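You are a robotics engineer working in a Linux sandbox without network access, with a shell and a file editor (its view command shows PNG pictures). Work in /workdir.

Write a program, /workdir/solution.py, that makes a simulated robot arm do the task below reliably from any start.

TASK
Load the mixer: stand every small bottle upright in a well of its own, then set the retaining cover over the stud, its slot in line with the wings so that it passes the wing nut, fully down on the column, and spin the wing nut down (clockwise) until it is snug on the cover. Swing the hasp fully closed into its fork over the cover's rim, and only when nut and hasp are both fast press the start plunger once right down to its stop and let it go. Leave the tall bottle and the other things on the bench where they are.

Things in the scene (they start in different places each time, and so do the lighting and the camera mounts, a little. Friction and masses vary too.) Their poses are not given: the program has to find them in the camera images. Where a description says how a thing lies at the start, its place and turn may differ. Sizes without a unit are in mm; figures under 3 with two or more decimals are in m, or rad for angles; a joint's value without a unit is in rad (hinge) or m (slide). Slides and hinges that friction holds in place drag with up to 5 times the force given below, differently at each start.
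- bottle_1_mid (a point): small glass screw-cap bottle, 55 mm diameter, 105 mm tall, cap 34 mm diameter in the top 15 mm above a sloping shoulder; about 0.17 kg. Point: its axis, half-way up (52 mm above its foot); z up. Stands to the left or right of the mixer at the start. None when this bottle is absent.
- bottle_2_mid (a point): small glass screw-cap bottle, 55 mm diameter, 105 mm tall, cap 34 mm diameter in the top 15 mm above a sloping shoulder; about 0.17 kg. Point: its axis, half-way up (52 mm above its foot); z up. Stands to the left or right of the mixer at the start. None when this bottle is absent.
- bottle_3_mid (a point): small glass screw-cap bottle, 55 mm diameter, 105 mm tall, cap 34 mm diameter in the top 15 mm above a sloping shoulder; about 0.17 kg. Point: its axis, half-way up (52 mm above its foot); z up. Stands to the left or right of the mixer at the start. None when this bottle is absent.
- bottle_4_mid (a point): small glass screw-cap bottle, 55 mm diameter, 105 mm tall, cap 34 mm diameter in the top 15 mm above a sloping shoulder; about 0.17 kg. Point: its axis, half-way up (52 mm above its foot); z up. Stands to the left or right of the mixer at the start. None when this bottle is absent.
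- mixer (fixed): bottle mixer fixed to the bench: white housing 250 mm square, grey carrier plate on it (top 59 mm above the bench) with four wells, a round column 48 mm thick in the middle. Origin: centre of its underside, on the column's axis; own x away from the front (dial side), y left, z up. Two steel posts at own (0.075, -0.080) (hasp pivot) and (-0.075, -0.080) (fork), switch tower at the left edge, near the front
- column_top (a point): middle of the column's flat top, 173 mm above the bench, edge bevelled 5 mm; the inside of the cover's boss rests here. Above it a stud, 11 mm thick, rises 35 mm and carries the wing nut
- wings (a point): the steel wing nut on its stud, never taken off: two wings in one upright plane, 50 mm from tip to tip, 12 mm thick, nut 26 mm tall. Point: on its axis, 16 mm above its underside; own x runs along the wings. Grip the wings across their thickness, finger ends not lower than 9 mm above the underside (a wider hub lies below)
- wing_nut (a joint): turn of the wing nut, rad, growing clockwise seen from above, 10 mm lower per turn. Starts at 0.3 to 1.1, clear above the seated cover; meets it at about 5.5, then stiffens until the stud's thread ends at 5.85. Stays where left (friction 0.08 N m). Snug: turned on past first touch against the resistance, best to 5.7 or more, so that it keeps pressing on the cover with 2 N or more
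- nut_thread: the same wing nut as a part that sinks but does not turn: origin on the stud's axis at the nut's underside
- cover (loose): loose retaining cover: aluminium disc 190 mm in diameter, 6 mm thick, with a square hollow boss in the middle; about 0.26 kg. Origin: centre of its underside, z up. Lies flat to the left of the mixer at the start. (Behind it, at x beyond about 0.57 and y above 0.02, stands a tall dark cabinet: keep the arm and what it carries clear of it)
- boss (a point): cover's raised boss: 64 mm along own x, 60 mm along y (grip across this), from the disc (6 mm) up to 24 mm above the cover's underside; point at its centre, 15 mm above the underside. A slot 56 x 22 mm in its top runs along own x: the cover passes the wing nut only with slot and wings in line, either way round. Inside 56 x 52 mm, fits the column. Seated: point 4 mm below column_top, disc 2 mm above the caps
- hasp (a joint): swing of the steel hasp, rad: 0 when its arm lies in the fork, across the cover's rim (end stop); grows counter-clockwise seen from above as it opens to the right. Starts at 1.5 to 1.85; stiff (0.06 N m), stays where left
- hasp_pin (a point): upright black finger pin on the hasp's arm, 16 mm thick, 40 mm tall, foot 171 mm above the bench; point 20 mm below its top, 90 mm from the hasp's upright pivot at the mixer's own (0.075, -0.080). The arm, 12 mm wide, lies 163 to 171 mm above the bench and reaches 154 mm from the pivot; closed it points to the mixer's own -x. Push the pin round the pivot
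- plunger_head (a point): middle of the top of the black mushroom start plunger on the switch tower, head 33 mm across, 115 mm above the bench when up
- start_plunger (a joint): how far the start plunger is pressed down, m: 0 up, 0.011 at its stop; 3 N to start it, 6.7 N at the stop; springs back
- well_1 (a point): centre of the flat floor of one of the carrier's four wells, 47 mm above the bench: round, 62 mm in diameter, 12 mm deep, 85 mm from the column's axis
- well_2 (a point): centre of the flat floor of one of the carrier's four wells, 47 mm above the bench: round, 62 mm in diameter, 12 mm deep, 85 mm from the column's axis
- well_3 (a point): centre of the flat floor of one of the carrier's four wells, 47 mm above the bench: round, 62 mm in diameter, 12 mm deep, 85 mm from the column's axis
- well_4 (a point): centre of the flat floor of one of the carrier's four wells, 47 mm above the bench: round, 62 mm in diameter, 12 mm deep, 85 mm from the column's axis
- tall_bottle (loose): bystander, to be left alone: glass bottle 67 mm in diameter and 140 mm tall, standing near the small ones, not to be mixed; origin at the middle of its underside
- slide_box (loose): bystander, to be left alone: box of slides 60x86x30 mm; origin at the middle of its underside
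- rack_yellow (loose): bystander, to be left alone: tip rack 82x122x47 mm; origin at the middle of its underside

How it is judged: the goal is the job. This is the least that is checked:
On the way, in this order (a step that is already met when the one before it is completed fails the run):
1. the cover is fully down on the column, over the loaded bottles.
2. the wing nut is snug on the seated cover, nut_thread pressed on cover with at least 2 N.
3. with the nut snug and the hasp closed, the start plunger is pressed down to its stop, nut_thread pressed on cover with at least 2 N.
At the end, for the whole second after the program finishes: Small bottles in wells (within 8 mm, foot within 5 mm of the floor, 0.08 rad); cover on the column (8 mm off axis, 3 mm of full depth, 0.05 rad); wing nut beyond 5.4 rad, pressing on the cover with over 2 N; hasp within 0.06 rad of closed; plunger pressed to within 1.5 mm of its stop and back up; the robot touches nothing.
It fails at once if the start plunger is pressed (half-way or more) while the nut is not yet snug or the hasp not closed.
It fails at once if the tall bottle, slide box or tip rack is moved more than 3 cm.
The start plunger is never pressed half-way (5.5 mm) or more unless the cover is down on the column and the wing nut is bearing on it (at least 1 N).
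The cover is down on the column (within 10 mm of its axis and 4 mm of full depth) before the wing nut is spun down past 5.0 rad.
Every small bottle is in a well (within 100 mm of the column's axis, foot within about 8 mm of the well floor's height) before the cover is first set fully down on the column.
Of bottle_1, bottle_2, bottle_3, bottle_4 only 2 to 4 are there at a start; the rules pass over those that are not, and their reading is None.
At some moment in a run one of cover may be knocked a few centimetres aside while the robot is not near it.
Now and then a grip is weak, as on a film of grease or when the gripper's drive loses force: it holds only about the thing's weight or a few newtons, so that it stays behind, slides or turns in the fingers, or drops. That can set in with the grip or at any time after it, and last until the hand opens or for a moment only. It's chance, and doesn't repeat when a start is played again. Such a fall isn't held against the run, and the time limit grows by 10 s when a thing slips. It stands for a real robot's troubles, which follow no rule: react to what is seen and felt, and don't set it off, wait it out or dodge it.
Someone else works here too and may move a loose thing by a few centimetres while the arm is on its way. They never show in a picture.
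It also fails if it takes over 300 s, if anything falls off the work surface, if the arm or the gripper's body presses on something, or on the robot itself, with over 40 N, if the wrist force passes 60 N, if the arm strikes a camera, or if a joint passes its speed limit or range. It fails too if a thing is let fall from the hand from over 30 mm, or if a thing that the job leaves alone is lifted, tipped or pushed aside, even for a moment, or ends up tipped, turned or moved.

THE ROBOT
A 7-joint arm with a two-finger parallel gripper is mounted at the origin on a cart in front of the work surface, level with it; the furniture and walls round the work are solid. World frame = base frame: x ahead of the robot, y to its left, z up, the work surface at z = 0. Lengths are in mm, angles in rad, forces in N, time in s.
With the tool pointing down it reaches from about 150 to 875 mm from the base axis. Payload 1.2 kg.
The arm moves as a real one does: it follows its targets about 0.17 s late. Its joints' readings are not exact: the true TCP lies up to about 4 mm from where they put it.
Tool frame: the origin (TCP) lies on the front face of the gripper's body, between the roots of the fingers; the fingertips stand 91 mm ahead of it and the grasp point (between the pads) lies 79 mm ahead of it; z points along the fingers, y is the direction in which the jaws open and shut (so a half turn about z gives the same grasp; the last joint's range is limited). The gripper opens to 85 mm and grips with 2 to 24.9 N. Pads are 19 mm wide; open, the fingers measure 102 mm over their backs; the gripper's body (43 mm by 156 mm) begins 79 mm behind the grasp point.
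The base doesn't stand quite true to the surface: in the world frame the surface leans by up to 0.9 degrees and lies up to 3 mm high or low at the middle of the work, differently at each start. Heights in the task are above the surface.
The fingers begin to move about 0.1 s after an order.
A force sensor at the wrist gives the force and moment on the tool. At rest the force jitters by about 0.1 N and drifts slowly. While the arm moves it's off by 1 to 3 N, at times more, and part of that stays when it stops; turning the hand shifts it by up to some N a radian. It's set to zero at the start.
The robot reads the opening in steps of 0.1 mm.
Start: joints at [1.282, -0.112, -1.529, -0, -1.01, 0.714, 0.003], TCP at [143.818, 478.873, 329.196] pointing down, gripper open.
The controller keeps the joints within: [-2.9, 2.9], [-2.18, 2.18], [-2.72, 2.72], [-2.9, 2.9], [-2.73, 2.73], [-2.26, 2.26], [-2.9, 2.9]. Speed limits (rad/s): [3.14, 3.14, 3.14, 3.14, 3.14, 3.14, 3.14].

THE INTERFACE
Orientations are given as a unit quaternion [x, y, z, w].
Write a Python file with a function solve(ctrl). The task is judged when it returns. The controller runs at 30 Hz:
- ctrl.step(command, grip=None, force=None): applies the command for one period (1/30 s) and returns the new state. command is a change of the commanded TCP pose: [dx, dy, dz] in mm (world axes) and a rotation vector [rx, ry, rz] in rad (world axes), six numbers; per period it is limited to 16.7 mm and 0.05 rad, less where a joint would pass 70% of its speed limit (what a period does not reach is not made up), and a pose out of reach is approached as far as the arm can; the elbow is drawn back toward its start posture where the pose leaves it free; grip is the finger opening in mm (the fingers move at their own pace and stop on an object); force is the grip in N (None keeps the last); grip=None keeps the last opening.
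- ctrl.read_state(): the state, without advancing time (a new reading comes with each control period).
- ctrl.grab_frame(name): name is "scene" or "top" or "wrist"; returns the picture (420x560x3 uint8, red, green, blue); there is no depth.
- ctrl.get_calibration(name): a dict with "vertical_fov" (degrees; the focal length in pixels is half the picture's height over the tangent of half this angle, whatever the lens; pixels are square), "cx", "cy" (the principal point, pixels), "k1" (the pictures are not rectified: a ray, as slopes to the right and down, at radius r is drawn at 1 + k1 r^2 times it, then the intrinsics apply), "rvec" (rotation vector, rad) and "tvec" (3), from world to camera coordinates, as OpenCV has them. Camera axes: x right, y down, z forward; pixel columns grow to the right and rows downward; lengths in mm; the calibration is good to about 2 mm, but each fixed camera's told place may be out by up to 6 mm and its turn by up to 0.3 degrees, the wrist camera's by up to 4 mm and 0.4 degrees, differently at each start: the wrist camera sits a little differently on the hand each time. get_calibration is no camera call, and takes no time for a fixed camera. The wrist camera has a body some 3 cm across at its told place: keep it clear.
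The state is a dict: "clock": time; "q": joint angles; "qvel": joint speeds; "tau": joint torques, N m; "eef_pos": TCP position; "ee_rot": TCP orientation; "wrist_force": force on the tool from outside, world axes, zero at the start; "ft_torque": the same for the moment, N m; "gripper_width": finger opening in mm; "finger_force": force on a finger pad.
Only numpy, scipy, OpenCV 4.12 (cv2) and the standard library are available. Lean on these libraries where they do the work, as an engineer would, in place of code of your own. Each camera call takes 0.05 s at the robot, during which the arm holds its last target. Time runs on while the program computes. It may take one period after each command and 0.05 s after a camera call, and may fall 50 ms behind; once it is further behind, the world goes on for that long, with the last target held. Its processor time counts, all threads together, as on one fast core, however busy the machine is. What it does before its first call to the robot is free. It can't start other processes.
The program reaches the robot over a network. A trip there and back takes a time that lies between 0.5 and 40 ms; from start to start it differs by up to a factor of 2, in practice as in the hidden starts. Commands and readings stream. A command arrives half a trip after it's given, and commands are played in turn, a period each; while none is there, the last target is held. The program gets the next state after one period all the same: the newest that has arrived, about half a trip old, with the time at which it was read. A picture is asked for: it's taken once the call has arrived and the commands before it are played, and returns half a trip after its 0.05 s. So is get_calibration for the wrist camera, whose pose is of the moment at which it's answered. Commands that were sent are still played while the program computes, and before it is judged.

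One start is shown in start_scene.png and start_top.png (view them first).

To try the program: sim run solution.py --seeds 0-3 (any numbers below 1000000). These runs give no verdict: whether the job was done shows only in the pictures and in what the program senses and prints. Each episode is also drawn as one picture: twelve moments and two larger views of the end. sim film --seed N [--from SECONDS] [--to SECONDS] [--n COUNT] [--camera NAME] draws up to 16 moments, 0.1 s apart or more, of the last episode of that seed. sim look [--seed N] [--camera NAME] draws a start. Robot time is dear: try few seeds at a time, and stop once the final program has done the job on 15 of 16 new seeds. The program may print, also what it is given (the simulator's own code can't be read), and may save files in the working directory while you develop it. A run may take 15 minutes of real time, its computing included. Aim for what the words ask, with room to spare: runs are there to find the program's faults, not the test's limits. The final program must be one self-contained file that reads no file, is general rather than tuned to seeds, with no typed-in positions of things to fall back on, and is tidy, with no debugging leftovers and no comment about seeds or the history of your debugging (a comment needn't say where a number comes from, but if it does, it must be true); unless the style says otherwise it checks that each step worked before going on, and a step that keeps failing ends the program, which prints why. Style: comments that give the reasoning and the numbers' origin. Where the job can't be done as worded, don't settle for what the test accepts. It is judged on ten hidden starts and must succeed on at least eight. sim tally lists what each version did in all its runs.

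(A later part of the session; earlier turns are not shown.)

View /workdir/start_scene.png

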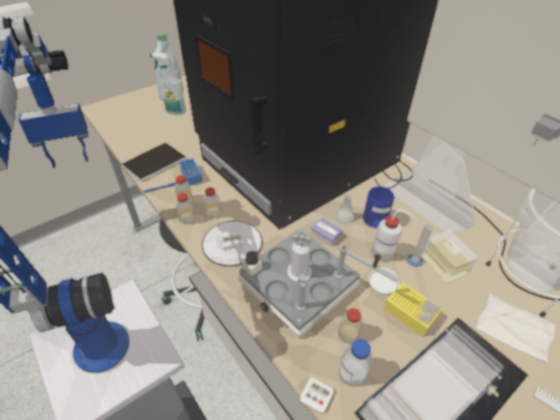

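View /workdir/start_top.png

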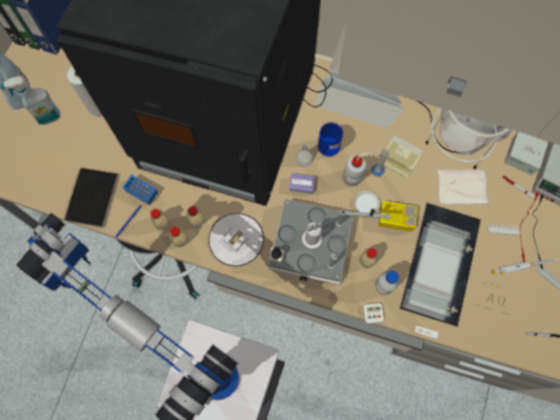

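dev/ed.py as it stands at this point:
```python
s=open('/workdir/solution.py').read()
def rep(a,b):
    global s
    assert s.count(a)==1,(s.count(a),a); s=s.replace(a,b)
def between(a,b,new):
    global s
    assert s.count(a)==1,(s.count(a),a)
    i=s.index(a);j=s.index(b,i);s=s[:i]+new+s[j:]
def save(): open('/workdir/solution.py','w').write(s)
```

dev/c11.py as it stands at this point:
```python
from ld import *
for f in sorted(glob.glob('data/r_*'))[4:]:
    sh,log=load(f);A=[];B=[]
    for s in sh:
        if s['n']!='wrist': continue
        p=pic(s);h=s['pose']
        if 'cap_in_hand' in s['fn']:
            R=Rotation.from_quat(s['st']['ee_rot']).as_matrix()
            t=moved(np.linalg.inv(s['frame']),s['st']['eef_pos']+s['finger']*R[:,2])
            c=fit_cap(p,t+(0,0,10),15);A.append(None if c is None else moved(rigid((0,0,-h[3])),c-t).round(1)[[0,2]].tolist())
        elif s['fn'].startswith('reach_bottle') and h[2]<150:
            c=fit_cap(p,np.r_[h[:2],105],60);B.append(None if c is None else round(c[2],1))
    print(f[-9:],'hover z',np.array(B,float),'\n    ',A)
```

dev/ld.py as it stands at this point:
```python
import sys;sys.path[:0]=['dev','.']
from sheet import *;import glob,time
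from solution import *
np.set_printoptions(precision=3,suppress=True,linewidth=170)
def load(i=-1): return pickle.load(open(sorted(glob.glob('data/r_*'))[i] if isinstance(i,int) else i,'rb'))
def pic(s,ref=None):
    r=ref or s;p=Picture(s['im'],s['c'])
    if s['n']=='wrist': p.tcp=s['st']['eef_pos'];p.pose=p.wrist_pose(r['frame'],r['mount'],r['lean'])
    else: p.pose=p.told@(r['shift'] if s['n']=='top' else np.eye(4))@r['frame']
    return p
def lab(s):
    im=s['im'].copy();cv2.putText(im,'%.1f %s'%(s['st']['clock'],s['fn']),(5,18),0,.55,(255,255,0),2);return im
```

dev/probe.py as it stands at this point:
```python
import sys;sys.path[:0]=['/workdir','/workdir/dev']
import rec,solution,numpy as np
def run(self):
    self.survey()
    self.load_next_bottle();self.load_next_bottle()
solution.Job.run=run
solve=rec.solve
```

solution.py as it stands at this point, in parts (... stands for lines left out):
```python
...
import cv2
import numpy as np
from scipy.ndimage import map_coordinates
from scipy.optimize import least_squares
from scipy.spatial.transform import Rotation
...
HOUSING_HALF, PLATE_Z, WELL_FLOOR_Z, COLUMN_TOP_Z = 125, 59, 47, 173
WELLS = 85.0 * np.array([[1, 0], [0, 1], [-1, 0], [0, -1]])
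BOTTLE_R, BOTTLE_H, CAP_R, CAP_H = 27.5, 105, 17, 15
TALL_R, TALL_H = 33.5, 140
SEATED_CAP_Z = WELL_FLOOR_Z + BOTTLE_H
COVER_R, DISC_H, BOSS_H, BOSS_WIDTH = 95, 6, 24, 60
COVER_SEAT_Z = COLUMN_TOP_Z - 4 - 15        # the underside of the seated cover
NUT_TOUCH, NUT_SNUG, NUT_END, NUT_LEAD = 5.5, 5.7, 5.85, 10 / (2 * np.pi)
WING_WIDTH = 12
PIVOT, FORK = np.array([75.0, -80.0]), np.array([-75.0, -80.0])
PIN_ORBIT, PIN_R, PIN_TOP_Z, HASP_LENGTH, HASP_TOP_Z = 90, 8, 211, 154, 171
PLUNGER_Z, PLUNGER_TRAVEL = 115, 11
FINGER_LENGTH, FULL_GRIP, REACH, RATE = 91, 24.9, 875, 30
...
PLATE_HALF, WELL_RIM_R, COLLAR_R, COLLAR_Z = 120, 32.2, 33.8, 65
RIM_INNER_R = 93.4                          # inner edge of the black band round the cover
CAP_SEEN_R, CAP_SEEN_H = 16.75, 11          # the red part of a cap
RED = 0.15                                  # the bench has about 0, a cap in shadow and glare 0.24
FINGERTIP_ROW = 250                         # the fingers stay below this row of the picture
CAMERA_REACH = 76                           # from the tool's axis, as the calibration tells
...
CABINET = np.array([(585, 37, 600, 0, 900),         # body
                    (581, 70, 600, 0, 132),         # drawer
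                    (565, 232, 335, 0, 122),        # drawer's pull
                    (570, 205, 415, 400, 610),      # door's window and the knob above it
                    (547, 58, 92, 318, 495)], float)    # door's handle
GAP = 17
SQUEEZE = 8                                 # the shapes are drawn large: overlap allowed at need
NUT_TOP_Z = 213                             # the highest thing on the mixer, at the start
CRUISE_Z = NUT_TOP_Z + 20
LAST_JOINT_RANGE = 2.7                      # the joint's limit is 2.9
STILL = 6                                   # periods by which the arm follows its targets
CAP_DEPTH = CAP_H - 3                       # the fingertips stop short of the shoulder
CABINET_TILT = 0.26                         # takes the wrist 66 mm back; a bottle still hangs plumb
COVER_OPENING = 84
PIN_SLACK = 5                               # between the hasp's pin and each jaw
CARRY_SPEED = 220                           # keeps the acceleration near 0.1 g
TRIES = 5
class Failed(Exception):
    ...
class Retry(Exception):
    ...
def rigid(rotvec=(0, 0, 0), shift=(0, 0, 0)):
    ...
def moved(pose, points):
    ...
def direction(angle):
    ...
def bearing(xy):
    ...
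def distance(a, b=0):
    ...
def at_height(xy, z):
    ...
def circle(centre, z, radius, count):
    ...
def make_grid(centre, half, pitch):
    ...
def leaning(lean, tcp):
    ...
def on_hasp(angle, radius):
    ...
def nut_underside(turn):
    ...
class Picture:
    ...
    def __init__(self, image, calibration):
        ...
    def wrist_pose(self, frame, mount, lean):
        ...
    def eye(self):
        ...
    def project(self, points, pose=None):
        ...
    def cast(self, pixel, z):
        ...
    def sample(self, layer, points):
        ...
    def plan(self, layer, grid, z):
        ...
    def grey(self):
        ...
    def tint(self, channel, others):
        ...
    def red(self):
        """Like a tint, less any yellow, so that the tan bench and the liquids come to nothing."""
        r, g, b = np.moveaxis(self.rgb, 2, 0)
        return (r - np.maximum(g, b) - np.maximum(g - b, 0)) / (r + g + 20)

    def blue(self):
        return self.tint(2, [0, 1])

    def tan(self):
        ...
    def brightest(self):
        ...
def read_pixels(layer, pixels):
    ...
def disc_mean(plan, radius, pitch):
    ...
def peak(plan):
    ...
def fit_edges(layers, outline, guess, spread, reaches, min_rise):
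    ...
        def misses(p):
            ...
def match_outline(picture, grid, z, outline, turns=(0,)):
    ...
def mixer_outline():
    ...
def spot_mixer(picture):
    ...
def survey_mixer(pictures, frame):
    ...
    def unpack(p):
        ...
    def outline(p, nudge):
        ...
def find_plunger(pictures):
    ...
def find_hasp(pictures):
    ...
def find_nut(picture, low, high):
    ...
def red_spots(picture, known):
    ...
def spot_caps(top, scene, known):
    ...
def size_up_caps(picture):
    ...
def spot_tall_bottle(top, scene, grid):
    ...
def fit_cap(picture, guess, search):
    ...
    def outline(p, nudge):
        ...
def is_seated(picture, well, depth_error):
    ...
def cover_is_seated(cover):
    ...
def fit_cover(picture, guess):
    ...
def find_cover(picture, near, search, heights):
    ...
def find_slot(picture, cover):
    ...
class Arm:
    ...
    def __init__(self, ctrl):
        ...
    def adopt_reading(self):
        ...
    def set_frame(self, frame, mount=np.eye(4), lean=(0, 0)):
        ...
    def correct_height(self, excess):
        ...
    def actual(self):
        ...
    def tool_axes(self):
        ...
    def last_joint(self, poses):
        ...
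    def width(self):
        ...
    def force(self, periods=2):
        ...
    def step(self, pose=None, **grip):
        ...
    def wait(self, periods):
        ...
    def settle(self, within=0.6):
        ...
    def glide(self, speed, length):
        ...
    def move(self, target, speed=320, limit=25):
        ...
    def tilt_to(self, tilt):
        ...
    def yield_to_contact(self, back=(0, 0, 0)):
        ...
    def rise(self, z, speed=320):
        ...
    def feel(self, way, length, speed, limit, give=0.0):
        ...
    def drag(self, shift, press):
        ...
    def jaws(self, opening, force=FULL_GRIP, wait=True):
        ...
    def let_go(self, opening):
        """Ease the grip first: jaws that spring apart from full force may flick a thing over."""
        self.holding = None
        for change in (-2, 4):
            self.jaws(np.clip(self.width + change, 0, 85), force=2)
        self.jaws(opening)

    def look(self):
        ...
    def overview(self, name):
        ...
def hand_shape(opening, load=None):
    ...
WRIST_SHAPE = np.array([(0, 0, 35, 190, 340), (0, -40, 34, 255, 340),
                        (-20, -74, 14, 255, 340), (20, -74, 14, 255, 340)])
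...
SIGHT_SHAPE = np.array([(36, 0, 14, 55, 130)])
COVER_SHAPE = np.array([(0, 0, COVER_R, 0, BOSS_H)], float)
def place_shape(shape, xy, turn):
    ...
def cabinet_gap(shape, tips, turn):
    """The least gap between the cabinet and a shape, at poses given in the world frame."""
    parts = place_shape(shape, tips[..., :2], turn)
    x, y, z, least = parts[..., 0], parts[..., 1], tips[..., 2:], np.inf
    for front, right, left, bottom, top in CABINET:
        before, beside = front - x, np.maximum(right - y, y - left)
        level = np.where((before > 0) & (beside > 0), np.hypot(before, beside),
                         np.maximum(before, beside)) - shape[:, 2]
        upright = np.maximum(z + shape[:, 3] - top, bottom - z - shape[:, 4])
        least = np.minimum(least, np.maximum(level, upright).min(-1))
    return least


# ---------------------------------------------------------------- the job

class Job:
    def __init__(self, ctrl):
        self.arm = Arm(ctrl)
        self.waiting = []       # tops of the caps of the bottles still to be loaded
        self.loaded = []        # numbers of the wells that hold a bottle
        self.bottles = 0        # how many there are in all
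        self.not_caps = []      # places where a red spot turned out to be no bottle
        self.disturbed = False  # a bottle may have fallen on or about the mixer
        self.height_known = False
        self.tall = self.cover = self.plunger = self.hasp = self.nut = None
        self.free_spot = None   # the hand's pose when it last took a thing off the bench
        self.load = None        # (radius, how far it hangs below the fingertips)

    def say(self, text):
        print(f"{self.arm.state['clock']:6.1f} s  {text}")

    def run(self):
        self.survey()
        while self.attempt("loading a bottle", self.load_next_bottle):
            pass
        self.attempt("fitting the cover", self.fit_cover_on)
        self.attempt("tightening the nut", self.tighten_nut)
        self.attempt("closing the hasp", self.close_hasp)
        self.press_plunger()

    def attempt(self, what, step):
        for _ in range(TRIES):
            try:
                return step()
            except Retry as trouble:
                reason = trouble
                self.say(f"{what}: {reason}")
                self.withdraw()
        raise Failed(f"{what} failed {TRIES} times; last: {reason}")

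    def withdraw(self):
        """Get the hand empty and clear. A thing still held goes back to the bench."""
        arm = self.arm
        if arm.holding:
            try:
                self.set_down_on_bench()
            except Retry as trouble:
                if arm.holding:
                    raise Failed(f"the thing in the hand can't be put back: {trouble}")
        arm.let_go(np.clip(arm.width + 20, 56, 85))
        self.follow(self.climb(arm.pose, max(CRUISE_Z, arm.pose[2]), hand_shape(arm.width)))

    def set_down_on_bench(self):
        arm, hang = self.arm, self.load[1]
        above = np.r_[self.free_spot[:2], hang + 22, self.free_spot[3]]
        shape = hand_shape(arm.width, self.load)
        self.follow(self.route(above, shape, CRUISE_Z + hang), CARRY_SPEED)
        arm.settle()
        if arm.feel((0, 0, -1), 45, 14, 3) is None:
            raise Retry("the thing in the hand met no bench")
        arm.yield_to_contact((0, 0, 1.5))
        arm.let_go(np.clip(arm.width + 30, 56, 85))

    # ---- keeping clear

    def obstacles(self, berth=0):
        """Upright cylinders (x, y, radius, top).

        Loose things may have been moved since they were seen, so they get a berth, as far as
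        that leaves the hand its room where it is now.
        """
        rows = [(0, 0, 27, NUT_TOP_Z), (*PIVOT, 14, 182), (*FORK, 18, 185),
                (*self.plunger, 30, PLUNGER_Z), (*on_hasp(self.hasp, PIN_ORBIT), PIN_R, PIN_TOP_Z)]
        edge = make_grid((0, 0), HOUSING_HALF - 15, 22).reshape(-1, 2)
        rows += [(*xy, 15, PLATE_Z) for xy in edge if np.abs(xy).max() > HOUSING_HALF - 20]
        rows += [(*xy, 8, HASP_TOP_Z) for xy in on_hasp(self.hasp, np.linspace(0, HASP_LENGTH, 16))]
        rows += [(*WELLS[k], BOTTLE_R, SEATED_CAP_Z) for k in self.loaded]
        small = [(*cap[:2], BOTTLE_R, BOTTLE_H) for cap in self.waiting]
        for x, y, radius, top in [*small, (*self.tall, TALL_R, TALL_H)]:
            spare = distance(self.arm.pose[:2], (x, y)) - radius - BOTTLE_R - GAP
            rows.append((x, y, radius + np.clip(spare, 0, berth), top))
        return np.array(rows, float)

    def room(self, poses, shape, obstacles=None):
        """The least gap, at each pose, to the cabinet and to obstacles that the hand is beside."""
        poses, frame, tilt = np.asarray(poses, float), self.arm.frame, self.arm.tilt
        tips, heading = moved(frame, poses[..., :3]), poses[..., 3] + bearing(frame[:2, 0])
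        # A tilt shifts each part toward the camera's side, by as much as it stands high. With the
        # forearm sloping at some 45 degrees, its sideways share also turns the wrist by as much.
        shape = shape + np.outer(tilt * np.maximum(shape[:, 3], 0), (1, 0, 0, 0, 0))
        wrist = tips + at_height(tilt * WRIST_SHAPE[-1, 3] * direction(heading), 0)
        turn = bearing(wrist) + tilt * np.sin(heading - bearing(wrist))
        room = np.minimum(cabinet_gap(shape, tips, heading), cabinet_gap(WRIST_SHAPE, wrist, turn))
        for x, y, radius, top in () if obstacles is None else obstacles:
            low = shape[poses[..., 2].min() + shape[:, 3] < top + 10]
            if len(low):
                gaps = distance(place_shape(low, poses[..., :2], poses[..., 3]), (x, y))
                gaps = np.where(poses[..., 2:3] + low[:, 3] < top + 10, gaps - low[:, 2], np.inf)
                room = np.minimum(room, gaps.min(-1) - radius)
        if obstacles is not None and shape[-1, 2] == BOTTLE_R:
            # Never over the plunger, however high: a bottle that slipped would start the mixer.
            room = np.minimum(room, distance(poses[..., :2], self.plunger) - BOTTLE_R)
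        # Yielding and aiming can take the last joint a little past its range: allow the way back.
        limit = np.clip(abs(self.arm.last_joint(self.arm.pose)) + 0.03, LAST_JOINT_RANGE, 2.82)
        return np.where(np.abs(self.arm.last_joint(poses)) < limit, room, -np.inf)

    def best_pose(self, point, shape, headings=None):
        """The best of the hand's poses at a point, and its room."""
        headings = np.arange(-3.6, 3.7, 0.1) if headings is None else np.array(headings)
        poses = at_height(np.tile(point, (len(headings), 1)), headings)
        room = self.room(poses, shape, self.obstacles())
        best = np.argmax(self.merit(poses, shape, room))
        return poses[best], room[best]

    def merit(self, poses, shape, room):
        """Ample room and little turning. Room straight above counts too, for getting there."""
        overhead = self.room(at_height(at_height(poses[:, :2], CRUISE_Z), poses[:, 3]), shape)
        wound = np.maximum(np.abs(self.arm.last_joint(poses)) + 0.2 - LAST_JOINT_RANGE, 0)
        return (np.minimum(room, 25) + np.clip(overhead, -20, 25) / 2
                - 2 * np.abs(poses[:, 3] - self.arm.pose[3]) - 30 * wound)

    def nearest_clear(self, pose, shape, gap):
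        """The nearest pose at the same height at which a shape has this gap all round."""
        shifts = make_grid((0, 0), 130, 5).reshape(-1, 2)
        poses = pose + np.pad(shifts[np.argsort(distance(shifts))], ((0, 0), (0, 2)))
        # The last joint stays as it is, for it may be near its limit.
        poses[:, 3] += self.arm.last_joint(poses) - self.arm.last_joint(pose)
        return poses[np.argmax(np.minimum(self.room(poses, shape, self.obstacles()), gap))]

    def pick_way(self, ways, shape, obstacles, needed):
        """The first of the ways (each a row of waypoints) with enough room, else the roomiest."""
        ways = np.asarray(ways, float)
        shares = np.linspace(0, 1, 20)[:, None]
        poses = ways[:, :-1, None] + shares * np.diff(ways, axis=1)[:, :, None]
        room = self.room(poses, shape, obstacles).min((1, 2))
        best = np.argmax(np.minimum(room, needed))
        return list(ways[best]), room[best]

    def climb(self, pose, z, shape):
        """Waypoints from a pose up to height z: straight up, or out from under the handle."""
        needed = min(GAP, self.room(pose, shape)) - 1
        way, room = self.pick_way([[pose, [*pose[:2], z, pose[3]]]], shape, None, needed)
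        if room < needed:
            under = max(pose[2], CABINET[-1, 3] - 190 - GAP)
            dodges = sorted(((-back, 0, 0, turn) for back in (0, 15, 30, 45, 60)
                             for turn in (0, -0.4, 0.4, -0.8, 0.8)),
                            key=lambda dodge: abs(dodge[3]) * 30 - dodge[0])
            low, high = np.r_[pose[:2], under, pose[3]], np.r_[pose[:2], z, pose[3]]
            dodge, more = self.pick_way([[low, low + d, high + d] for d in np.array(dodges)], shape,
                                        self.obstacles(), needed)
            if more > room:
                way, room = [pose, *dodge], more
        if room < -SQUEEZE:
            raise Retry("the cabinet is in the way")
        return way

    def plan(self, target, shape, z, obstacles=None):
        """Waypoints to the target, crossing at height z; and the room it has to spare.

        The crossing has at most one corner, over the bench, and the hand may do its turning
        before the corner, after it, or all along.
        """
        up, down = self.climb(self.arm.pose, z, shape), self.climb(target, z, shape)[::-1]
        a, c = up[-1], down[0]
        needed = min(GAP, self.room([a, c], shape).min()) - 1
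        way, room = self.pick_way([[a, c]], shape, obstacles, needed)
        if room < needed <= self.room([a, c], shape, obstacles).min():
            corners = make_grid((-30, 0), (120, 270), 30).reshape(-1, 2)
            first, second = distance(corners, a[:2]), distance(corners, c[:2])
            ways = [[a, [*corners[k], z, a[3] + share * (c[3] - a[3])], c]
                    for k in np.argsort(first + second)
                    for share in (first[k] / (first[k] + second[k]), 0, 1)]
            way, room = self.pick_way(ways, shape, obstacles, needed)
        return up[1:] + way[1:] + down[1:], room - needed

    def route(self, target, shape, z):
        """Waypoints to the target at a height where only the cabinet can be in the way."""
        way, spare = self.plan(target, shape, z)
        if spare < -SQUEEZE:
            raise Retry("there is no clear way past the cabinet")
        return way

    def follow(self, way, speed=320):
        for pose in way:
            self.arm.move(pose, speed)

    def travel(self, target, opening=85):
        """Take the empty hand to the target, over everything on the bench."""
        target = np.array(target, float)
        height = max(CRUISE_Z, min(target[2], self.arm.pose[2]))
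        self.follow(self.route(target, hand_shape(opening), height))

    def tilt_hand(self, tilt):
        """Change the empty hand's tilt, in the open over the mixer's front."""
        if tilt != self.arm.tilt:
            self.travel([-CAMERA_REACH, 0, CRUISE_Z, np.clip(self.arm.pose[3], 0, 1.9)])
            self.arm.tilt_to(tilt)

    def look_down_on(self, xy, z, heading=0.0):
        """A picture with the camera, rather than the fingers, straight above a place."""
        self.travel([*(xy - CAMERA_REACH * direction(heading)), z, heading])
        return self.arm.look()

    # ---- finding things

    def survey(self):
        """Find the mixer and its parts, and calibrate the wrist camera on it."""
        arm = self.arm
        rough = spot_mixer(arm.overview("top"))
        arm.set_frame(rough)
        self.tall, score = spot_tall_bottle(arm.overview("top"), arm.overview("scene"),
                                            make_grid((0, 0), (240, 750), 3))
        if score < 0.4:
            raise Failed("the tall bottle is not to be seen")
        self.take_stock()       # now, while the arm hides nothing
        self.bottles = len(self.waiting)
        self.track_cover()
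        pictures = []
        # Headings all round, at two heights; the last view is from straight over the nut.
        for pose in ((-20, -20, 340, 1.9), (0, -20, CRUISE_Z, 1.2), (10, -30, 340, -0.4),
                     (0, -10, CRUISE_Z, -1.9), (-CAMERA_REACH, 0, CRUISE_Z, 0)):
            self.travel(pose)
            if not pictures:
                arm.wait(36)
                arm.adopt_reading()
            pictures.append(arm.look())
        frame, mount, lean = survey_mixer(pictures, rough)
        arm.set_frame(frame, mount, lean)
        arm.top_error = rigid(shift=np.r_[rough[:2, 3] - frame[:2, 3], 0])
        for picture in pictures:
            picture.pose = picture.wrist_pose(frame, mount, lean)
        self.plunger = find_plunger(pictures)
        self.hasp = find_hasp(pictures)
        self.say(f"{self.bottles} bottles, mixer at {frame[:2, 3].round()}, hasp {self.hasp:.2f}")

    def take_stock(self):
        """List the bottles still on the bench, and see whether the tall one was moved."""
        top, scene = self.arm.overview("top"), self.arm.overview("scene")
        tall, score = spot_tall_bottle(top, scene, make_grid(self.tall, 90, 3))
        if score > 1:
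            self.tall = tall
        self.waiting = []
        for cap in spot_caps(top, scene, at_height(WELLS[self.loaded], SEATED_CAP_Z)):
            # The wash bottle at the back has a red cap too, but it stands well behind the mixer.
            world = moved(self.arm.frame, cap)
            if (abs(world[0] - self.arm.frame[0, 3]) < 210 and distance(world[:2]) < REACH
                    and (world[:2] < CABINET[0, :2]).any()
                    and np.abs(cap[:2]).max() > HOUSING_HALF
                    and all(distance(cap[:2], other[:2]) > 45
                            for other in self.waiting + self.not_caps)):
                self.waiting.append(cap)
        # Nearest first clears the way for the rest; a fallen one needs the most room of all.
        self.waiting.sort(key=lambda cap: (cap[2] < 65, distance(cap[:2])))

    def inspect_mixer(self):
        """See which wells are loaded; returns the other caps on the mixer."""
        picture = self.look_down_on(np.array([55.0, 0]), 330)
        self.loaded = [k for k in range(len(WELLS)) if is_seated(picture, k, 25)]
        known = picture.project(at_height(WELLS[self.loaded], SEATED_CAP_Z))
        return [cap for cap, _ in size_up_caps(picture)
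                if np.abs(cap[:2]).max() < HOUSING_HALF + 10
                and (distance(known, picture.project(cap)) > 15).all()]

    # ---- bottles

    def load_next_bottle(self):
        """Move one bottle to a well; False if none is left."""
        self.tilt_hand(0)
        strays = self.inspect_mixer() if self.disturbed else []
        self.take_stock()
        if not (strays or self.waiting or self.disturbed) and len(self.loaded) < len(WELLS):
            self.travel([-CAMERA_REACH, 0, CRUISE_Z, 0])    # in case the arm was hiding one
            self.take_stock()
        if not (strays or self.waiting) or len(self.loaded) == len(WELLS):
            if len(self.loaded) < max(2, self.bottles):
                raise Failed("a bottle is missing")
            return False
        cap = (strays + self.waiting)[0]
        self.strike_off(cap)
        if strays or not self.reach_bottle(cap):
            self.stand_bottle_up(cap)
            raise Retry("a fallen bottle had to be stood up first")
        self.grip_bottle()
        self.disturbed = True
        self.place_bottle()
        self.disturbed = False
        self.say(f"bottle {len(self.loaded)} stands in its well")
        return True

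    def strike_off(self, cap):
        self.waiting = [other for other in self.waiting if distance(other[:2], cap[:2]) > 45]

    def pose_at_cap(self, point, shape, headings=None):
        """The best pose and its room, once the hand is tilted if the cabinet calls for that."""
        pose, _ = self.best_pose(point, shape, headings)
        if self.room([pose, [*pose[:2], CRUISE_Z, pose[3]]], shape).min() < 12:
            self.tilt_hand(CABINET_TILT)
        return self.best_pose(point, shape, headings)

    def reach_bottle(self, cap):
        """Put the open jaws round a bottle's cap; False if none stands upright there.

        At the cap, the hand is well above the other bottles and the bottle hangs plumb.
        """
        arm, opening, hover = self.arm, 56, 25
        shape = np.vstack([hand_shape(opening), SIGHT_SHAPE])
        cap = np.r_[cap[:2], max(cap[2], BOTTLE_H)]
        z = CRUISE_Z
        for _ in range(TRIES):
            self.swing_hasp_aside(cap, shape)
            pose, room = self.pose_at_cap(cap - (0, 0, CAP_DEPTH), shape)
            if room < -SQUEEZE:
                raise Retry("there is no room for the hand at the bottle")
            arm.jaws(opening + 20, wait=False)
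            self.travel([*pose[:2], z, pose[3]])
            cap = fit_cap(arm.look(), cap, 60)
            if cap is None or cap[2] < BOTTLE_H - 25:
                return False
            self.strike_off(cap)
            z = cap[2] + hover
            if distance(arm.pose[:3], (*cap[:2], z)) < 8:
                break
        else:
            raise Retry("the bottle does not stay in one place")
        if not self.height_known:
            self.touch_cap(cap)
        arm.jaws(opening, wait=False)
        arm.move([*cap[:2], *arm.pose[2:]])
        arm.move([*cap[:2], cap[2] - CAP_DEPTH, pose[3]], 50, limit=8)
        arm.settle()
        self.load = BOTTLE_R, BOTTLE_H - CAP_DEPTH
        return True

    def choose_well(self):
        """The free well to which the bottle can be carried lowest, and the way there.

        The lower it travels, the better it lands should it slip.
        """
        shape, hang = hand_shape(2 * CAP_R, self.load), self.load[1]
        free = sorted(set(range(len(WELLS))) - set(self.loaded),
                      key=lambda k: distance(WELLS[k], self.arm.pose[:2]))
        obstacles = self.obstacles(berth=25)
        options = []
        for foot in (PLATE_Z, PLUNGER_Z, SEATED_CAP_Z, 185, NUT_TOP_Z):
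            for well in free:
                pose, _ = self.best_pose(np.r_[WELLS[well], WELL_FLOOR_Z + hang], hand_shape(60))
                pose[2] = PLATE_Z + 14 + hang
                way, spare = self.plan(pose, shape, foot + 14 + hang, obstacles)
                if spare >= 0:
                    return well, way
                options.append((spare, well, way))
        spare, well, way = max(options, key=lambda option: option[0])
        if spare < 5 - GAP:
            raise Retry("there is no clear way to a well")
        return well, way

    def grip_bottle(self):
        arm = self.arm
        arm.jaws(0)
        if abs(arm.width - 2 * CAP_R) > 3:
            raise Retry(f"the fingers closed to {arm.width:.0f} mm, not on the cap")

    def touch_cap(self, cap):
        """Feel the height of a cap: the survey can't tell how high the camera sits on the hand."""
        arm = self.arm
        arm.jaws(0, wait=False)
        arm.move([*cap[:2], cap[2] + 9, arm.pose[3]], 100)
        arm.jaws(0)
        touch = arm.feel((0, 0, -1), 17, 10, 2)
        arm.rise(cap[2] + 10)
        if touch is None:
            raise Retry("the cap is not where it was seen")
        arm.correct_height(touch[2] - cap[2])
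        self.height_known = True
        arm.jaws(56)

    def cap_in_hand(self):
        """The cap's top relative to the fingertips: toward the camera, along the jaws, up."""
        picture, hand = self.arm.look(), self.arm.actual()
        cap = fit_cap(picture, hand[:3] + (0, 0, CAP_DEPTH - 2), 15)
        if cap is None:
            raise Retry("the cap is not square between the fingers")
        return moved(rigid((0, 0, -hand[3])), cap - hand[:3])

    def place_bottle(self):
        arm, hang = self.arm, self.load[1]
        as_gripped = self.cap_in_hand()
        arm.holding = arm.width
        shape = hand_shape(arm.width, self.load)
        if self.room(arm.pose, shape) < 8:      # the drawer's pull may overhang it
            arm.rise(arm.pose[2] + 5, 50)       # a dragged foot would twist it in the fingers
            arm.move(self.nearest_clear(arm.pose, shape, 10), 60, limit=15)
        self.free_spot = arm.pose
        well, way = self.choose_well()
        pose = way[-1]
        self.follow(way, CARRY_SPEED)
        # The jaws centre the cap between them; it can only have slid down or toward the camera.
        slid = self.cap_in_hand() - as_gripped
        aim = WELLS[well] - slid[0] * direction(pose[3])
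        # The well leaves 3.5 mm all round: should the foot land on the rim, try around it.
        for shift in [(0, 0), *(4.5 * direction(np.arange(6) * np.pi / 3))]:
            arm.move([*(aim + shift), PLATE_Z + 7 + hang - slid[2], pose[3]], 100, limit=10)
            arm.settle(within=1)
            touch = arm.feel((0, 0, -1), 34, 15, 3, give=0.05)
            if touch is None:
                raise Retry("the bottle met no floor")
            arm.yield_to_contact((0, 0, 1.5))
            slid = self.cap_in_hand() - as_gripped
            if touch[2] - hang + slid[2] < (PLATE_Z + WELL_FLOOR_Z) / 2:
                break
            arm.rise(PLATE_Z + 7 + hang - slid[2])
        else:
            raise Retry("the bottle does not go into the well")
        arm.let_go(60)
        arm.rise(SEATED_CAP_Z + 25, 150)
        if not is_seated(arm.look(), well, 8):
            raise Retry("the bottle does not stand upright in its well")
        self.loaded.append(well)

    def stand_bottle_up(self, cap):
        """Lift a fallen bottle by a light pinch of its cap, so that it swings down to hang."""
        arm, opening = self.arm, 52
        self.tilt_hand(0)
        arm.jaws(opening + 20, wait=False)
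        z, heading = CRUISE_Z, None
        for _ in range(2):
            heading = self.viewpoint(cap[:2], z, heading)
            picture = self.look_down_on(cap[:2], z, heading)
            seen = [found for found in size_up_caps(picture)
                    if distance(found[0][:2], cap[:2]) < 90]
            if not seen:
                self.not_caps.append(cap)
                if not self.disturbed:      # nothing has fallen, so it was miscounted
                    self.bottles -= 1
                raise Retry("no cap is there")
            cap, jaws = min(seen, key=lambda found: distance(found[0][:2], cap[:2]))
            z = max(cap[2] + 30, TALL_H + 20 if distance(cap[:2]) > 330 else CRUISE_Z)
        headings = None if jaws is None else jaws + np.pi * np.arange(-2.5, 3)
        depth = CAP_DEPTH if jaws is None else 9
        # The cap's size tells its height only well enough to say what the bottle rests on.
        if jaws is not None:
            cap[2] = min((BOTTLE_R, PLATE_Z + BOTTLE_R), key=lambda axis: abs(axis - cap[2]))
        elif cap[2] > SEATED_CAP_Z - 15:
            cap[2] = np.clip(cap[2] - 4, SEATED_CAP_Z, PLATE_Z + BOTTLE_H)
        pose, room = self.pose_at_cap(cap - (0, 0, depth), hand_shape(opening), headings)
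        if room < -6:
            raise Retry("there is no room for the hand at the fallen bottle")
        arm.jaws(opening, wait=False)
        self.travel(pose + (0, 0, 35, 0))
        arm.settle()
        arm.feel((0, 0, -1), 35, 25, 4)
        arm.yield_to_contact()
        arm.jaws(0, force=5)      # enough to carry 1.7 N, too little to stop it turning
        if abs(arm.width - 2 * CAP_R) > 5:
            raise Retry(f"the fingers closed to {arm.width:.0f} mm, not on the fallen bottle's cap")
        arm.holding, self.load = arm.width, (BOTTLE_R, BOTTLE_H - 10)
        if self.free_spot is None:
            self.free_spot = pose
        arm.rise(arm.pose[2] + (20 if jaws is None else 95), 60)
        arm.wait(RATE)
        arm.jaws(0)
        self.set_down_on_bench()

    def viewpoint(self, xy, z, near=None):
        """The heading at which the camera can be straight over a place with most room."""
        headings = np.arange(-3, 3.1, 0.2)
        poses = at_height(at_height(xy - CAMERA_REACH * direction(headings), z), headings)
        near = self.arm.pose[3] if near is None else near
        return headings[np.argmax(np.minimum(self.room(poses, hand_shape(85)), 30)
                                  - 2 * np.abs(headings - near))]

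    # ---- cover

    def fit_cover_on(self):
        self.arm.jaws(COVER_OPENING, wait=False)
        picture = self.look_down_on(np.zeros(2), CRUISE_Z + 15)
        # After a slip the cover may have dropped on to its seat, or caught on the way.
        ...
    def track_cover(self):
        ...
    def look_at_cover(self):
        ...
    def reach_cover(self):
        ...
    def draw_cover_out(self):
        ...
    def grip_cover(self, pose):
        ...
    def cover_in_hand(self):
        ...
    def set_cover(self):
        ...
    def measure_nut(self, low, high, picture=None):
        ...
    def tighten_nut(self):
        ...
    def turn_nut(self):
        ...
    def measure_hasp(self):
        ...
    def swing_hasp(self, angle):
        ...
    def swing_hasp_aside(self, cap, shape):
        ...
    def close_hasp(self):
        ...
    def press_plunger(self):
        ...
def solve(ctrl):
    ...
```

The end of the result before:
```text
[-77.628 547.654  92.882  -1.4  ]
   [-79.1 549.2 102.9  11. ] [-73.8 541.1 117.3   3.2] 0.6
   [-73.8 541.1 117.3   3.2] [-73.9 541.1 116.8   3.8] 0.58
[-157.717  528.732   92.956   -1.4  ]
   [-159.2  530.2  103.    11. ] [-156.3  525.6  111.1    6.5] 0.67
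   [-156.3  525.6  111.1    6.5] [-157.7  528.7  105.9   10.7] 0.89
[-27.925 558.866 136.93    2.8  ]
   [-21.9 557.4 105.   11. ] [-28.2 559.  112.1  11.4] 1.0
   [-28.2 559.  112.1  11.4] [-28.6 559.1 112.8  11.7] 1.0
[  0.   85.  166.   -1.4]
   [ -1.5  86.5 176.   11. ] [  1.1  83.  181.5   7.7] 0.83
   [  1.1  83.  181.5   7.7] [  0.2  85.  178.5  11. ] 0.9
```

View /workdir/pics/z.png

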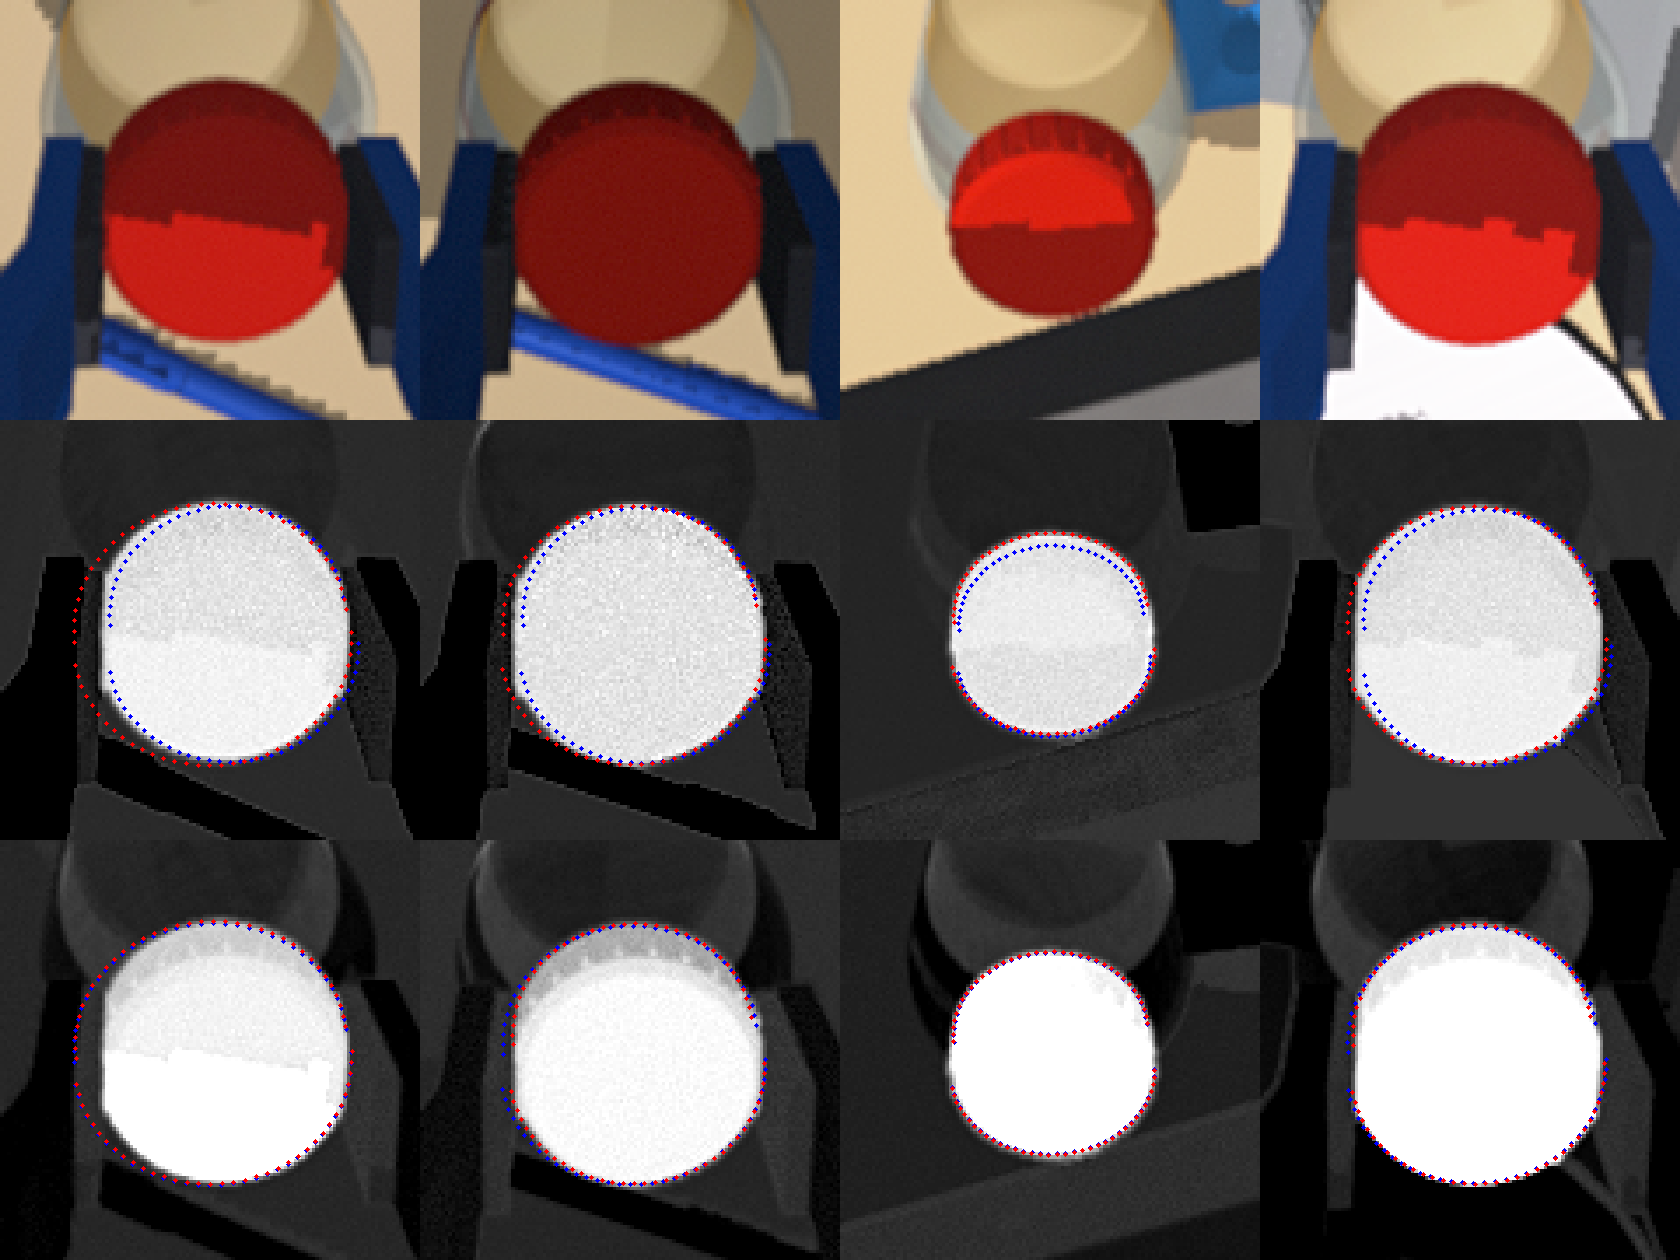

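```bash
cd /workdir/dev && python3 - <<'EOF'
import ed
ed.rep('''        """Like a tint, less any yellow, so that the tan bench and the liquids come to nothing."""
        r, g, b = np.moveaxis(self.rgb, 2, 0)
        return (r - np.maximum(g, b) - np.maximum(g - b, 0)) / (r + g + 20)
''','''        """Like a tint, less any yellow, so that the tan bench and the liquids come to nothing.

        Never negative, or the blue fingers would make edges as strong as a cap's.
        """
        r, g, b = np.moveaxis(self.rgb, 2, 0)
        return np.maximum(r - np.maximum(g, b) - np.maximum(g - b, 0), 0) / (r + g + 20)
''')
ed.rep("""        as_gripped = self.cap_in_hand()
""","""        as_gripped = self.cap_in_hand()
        if abs(as_gripped[2] - CAP_DEPTH) > 5:
            raise Retry("the cap is not as deep between the fingers as was meant")
""")
ed.rep('"""Ease the grip first: jaws that spring apart from full force may flick a thing over."""','"""Ease the grip first, so that the thing settles before the jaws spring apart."""')
ed.save()
EOF
cd /workdir; awk 'length>100{print FNR": "length}' solution.py; python3 dev/c11.py; cat > dev/c13.py <<'EOF'
from ld import *
E=[];miss=0
for f in sorted(glob.glob('data/r_*'))[4:]:
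    for s in load(f)[0]:
        if s['n']=='wrist' and s['fn'].startswith('place_bottle'):
            k=np.argmin(distance(WELLS,s['pose'][:2]));p=pic(s);c=fit_cap(p,np.r_[WELLS[k],152],20)
            if c is None: miss+=1;print('none',f,s['st']['clock'])
            else: E.append(c-np.r_[WELLS[k],152])
E=np.array(E);print(len(E),E.min(0),E.max(0))
EOF
python3 dev/c13.py
```

```text
20414.pkl hover z [] 
     [[2.1, 12.0], [2.2, 12.1], [1.0, 12.0], [2.2, 12.8], [1.8, 12.2], [-2.1, 12.9], [-1.9, 11.3], [-1.8, 11.4], [-2.4, 10.5]]
20648.pkl hover z [] 
     [[0.4, 11.8], [0.4, 11.8], [-0.0, 11.9], [-0.4, 10.6], [-0.2, 10.8], [-1.1, 11.5], [-0.7, 11.4], [-0.8, 11.4], [-1.0, 10.9]]
21077.pkl hover z [] 
     [[-0.5, 11.4], [-0.6, 10.8], [-0.6, 11.0], [-0.3, 10.6], [-0.4, 10.5], [-0.1, 11.0], [-0.4, 10.4], [0.1, 11.0], [-0.1, 11.0]]
21181.pkl hover z [] 
     [[-1.1, 10.3]]
21359.pkl hover z [102.1 101.7 103.1 102.  102.3] 
     [[0.5, 12.6], [0.9, 13.2], [-0.3, 12.5], [0.3, 13.4], [1.1, 13.2], [1.3, 13.9], [1.3, 13.8]]
21497.pkl hover z [103.2 103. ] 
     []
21657.pkl hover z [103.3 103.  102.6] 
     [[0.9, 12.8], [0.9, 13.3], [0.9, 13.3]]
21836.pkl hover z [102.8 103.9] 
     [[-1.0, 10.3], [-1.4, 11.5], [-1.2, 12.1], [-0.3, 12.6], [-0.6, 12.2], [-0.8, 11.8]]
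21859.pkl hover z [101.9 105.2 106. ] 
     [[0.5, 12.8], [0.2, 13.1], [0.1, 13.3], [-0.6, 11.9], [-0.2, 12.5], [-0.3, 12.0], [-2.0, 9.7], [-1.9, 10.0], [-1.8, 10.4]]
21863.pkl hover z [103.6 103.5 106. ] 
     [[-1.2, 10.0], [-1.3, 9.9], [-1.1, 10.8], [-1.1, 11.0], [-1.5, 9.7], [-1.4, 10.2], [-1.7, 10.1]]
21888.pkl hover z [102.5 102.5 104.8 104.9] 
     [[-0.9, 10.5], [-1.1, 11.4], [-1.2, 11.3], [-0.8, 11.6], [-0.4, 11.9], [-0.3, 12.2], [-0.0, 12.2], [-0.2, 11.9], [-0.3, 11.9], [-0.7, 11.8], [-0.5, 12.4], [-0.4, 12.7]]
21957.pkl hover z [104.  103.5] 
     [[-0.6, 10.5], [-0.9, 10.7], [-0.9, 10.8], [-0.2, 11.1], [-0.6, 11.7], [-0.3, 12.0]]
22909.pkl hover z [] 
     []
28309.pkl hover z [103.4 112.9] 
     [[-1.8, 9.7], [-1.3, 11.0], [-1.4, 11.1], [-0.5, 11.9], [-0.3, 11.9], [0.8, 12.6]]
30664.pkl hover z [103.8 104.6 105. ] 
     [[-0.6, 10.6], [-1.2, 10.9], [-1.4, 10.8], [-0.6, 11.2], [-0.9, 11.2], [-1.1, 11.2]]
none data/r_1799230664.pkl 60.5667
28 [-1.81  -2.83  -3.144] [1.513 0.907 3.671]
```

```bash
cd /workdir && sed -n '1,/^res=/p' dev/mc.py > dev/mc3.py && cat >> dev/mc3.py <<'EOF'
import traceback
for cap in ([60,175,27],[70,185,27],[85,190,27],[50,200,27],[30,230,27]):
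    j=job();a=j.arm;a.set_frame(rigid((0,0,0.0),(525,-148,0)));j.tall=np.array([0,500.]);j.loaded=[3];a.tilt_to=lambda t:setattr(a,'tilt',t);cap=np.array(cap,float);st='view'
    try:
        for z in (233,233):
            h=j.viewpoint(cap[:2],z);j.look_down_on(cap[:2],z,h)
        st='pose';pose,room=j.pose_at_cap(cap-(0,0,9),hand_shape(52),0.3+np.pi*np.arange(-2.5,3));st='travel %s %.0f'%(pose,room)
        j.travel(pose+(0,0,35,0));print(cap,'ok',pose,room,a.tilt)
    except Retry as e: print(cap,st,e,a.tilt,j.room(pose+(0,0,35,0),hand_shape(85)),j.room(pose+(0,0,35,0),hand_shape(52)))
EOF
python3 dev/mc3.py 1
```

```text
Traceback (most recent call last):
  File "/workdir/dev/mc3.py", line 22, in <module>
    h=j.viewpoint(cap[:2],z);j.look_down_on(cap[:2],z,h)
                             ~~~~~~~~~~~~~~^^^^^^^^^^^^^
  File "/workdir/solution.py", line 923, in look_down_on
    self.travel([*(xy - CAMERA_REACH * direction(heading)), z, heading])
    ~~~~~~~~~~~^^^^^^^^^^^^^^^^^^^^^^^^^^^^^^^^^^^^^^^^^^^^^^^^^^^^^^^^^
  File "/workdir/solution.py", line 913, in travel
    self.follow(self.route(target, hand_shape(opening), height))
                ~~~~~~~~~~^^^^^^^^^^^^^^^^^^^^^^^^^^^^^^^^^^^^^
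  File "/workdir/solution.py", line 900, in route
    way, spare = self.plan(target, shape, z)
                 ~~~~~~~~~^^^^^^^^^^^^^^^^^^
  File "/workdir/solution.py", line 885, in plan
    up, down = self.climb(self.arm.pose, z, shape), self.climb(target, z, shape)[::-1]
                                                    ~~~~~~~~~~^^^^^^^^^^^^^^^^^^
  File "/workdir/solution.py", line 876, in climb
    raise Retry("the cabinet is in the way")
solution.Retry: the cabinet is in the way

During handling of the above exception, another exception occurred:

Traceback (most recent call last):
  File "/workdir/dev/mc3.py", line 25, in <module>
    except Retry as e: print(cap,st,e,a.tilt,j.room(pose+(0,0,35,0),hand_shape(85)),j.room(pose+(0,0,35,0),hand_shape(52)))
                                                    ^^^^
NameError: name 'pose' is not defined
```

```bash
cd /workdir/dev && grep -n "viewpoint" ../solution.py; python3 - <<'EOF'
import ed
ed.between("    def viewpoint(self","    # ---- cover",'''    def look_near(self, xy, z):
        """A picture from as nearly above a place as the cabinet lets the camera get."""
        backs, headings = np.reshape(np.meshgrid((0, 40, 80), np.arange(-3, 3.1, 0.2)), (2, -1))
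        places = xy - np.outer(backs, (1, 0)) - CAMERA_REACH * direction(headings)
        poses, shape = at_height(at_height(places, z), headings), hand_shape(85)
        self.travel(poses[np.argmax(self.merit(poses, shape, self.room(poses, shape)) - backs / 4)])
        return self.arm.look()

''')
ed.rep("""        z, heading = CRUISE_Z, None
        for _ in range(2):
            heading = self.viewpoint(cap[:2], z, heading)
            picture = self.look_down_on(cap[:2], z, heading)
            seen = [found for found in size_up_caps(picture)
""","""        z = CRUISE_Z
        for _ in range(2):
            seen = [found for found in size_up_caps(self.look_near(cap[:2], z))
""")
ed.rep("        self.travel(pose + (0, 0, 35, 0))\n","        self.travel(pose + (0, 0, 35, 0), opening)\n")
ed.save()
s=open('mc3.py').read()
s=s.replace("h=j.viewpoint(cap[:2],z);j.look_down_on(cap[:2],z,h)","j.look_near(cap[:2],z);pose=a.pose;print('  view',pose)").replace("j.travel(pose+(0,0,35,0))","j.travel(pose+(0,0,35,0),52)")
open('mc3.py','w').write(s)
EOF
cd /workdir; awk 'length>100{print FNR": "length}' solution.py; python3 dev/mc3.py 1
```

```text
1151:            heading = self.viewpoint(cap[:2], z, heading)
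1188:    def viewpoint(self, xy, z, near=None):
  view [-47.5 104.2 233.    1.2]
  view [-47.5 104.2 233.    1.2]
[ 60. 175.  27.] travel [ 60.  175.   18.   -1.3] -14 the cabinet is in the way 0.26 -14.741689609752292 -13.82598080899783
  view [-37.5 114.2 233.    1.2]
  view [-37.5 114.2 233.    1.2]
[ 70. 185.  27.] travel [ 70.  185.   18.   -1.3] -24 the cabinet is in the way 0.26 -24.741689609752292 -23.825980808997826
  view [-22.5 119.2 233.    1.2]
  view [-22.5 119.2 233.    1.2]
[ 85. 190.  27.] travel [ 85.  190.   18.   -1.3] -29 the cabinet is in the way 0.26 -29.741689609752292 -28.825980808997826
  view [-57.5 129.2 233.    1.2]
  view [-57.5 129.2 233.    1.2]
[ 50. 200.  27.] travel [ 50.  200.   18.   -1.3] -39 the cabinet is in the way 0.26 -39.741689609752285 -38.825980808997826
  view [-77.5 159.2 233.    1.2]
  view [-77.5 159.2 233.    1.2]
[ 30. 230.  27.] travel [ 30.  230.   18.    1.9] -48 the cabinet is in the way 0.26 -47.680185783731304 -47.680185783731304
```

```bash
cd /workdir && md5sum solution.py && sim run dev/probe.py --seeds 121 && sim run solution.py --seeds 123-126
```

```text
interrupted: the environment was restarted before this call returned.
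```

Call bash:
```json
{"restart": true}
```

```bash
cd /workdir && md5sum solution.py && python3 -c "import solution" && wc -l solution.py && grep -nE "DBG|seed|pickle|open\(|print\(" solution.py; awk 'length>100{print FNR": "length}' solution.py; timeout 30 sim tally | tail -16; ls -lt pics | head -6; pgrep -af "sim run"
```

```text
af9ca305c8d4425712e35f099090232d  solution.py
1476 solution.py
742:        print(f"{self.arm.state['clock']:6.1f} s  {text}")
versions 1-11: 21 runs
version 12, solution.py: 3 runs, on seeds 100-102; peak wrist force 25 N, highest fall 0 mm, largest shift of a thing to be left alone 0 mm
version 13, dev/probe.py: 1 runs, on seeds 100; peak wrist force 2 N, highest fall 0 mm, largest shift of a thing to be left alone 0 mm
version 14, solution.py: 5 runs, on seeds 100,103-106; peak wrist force 15 N, highest fall 0 mm, largest shift of a thing to be left alone 0 mm
version 15, solution.py: 5 runs, on seeds 105,107-110; peak wrist force 16 N, highest fall 0 mm, largest shift of a thing to be left alone 0 mm
version 16, dev/snap.py: 1 runs, on seeds 109; peak wrist force 0 N, highest fall 0 mm, largest shift of a thing to be left alone 0 mm
version 17, solution.py: 4 runs, on seeds 111-114; peak wrist force 16 N, highest fall 0 mm, largest shift of a thing to be left alone 0 mm
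version 18, dev/fric.py: 3 runs, on seeds 112-114; peak wrist force 36 N, highest fall 0 mm, largest shift of a thing to be left alone 0 mm
version 19, solution.py: 6 runs, on seeds 112,114-118; peak wrist force 19 N, highest fall 0 mm, largest shift of a thing to be left alone 0 mm
version 20, solution.py: 4 runs, on seeds 119-122; peak wrist force 16 N, highest fall 19 mm, largest shift of a thing to be left alone 0 mm
version 21, solution.py: 2 runs, on seeds 119,121; peak wrist force 15 N, highest fall 39 mm, largest shift of a thing to be left alone 0 mm
version 22, dev/probe.py: 2 runs, on seeds 121; peak wrist force 6 N, highest fall 106 mm, largest shift of a thing to be left alone 0 mm
version 23, solution.py as it stands: 4 runs, on seeds 123-126; peak wrist force 6 N, highest fall 0 mm, largest shift of a thing to be left alone 0 mm
total 60692
-rw-r--r-- 1 agent agent  829387 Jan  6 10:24 film_57_121.png
-rw-r--r-- 1 agent agent 1356815 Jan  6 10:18 z.png
-rw-r--r-- 1 agent agent  784473 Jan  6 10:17 film_56_121.png
-rw-r--r-- 1 agent agent  836604 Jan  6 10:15 film_55_121.png
-rw-r--r-- 1 agent agent  899117 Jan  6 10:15 film_55_119.png
```

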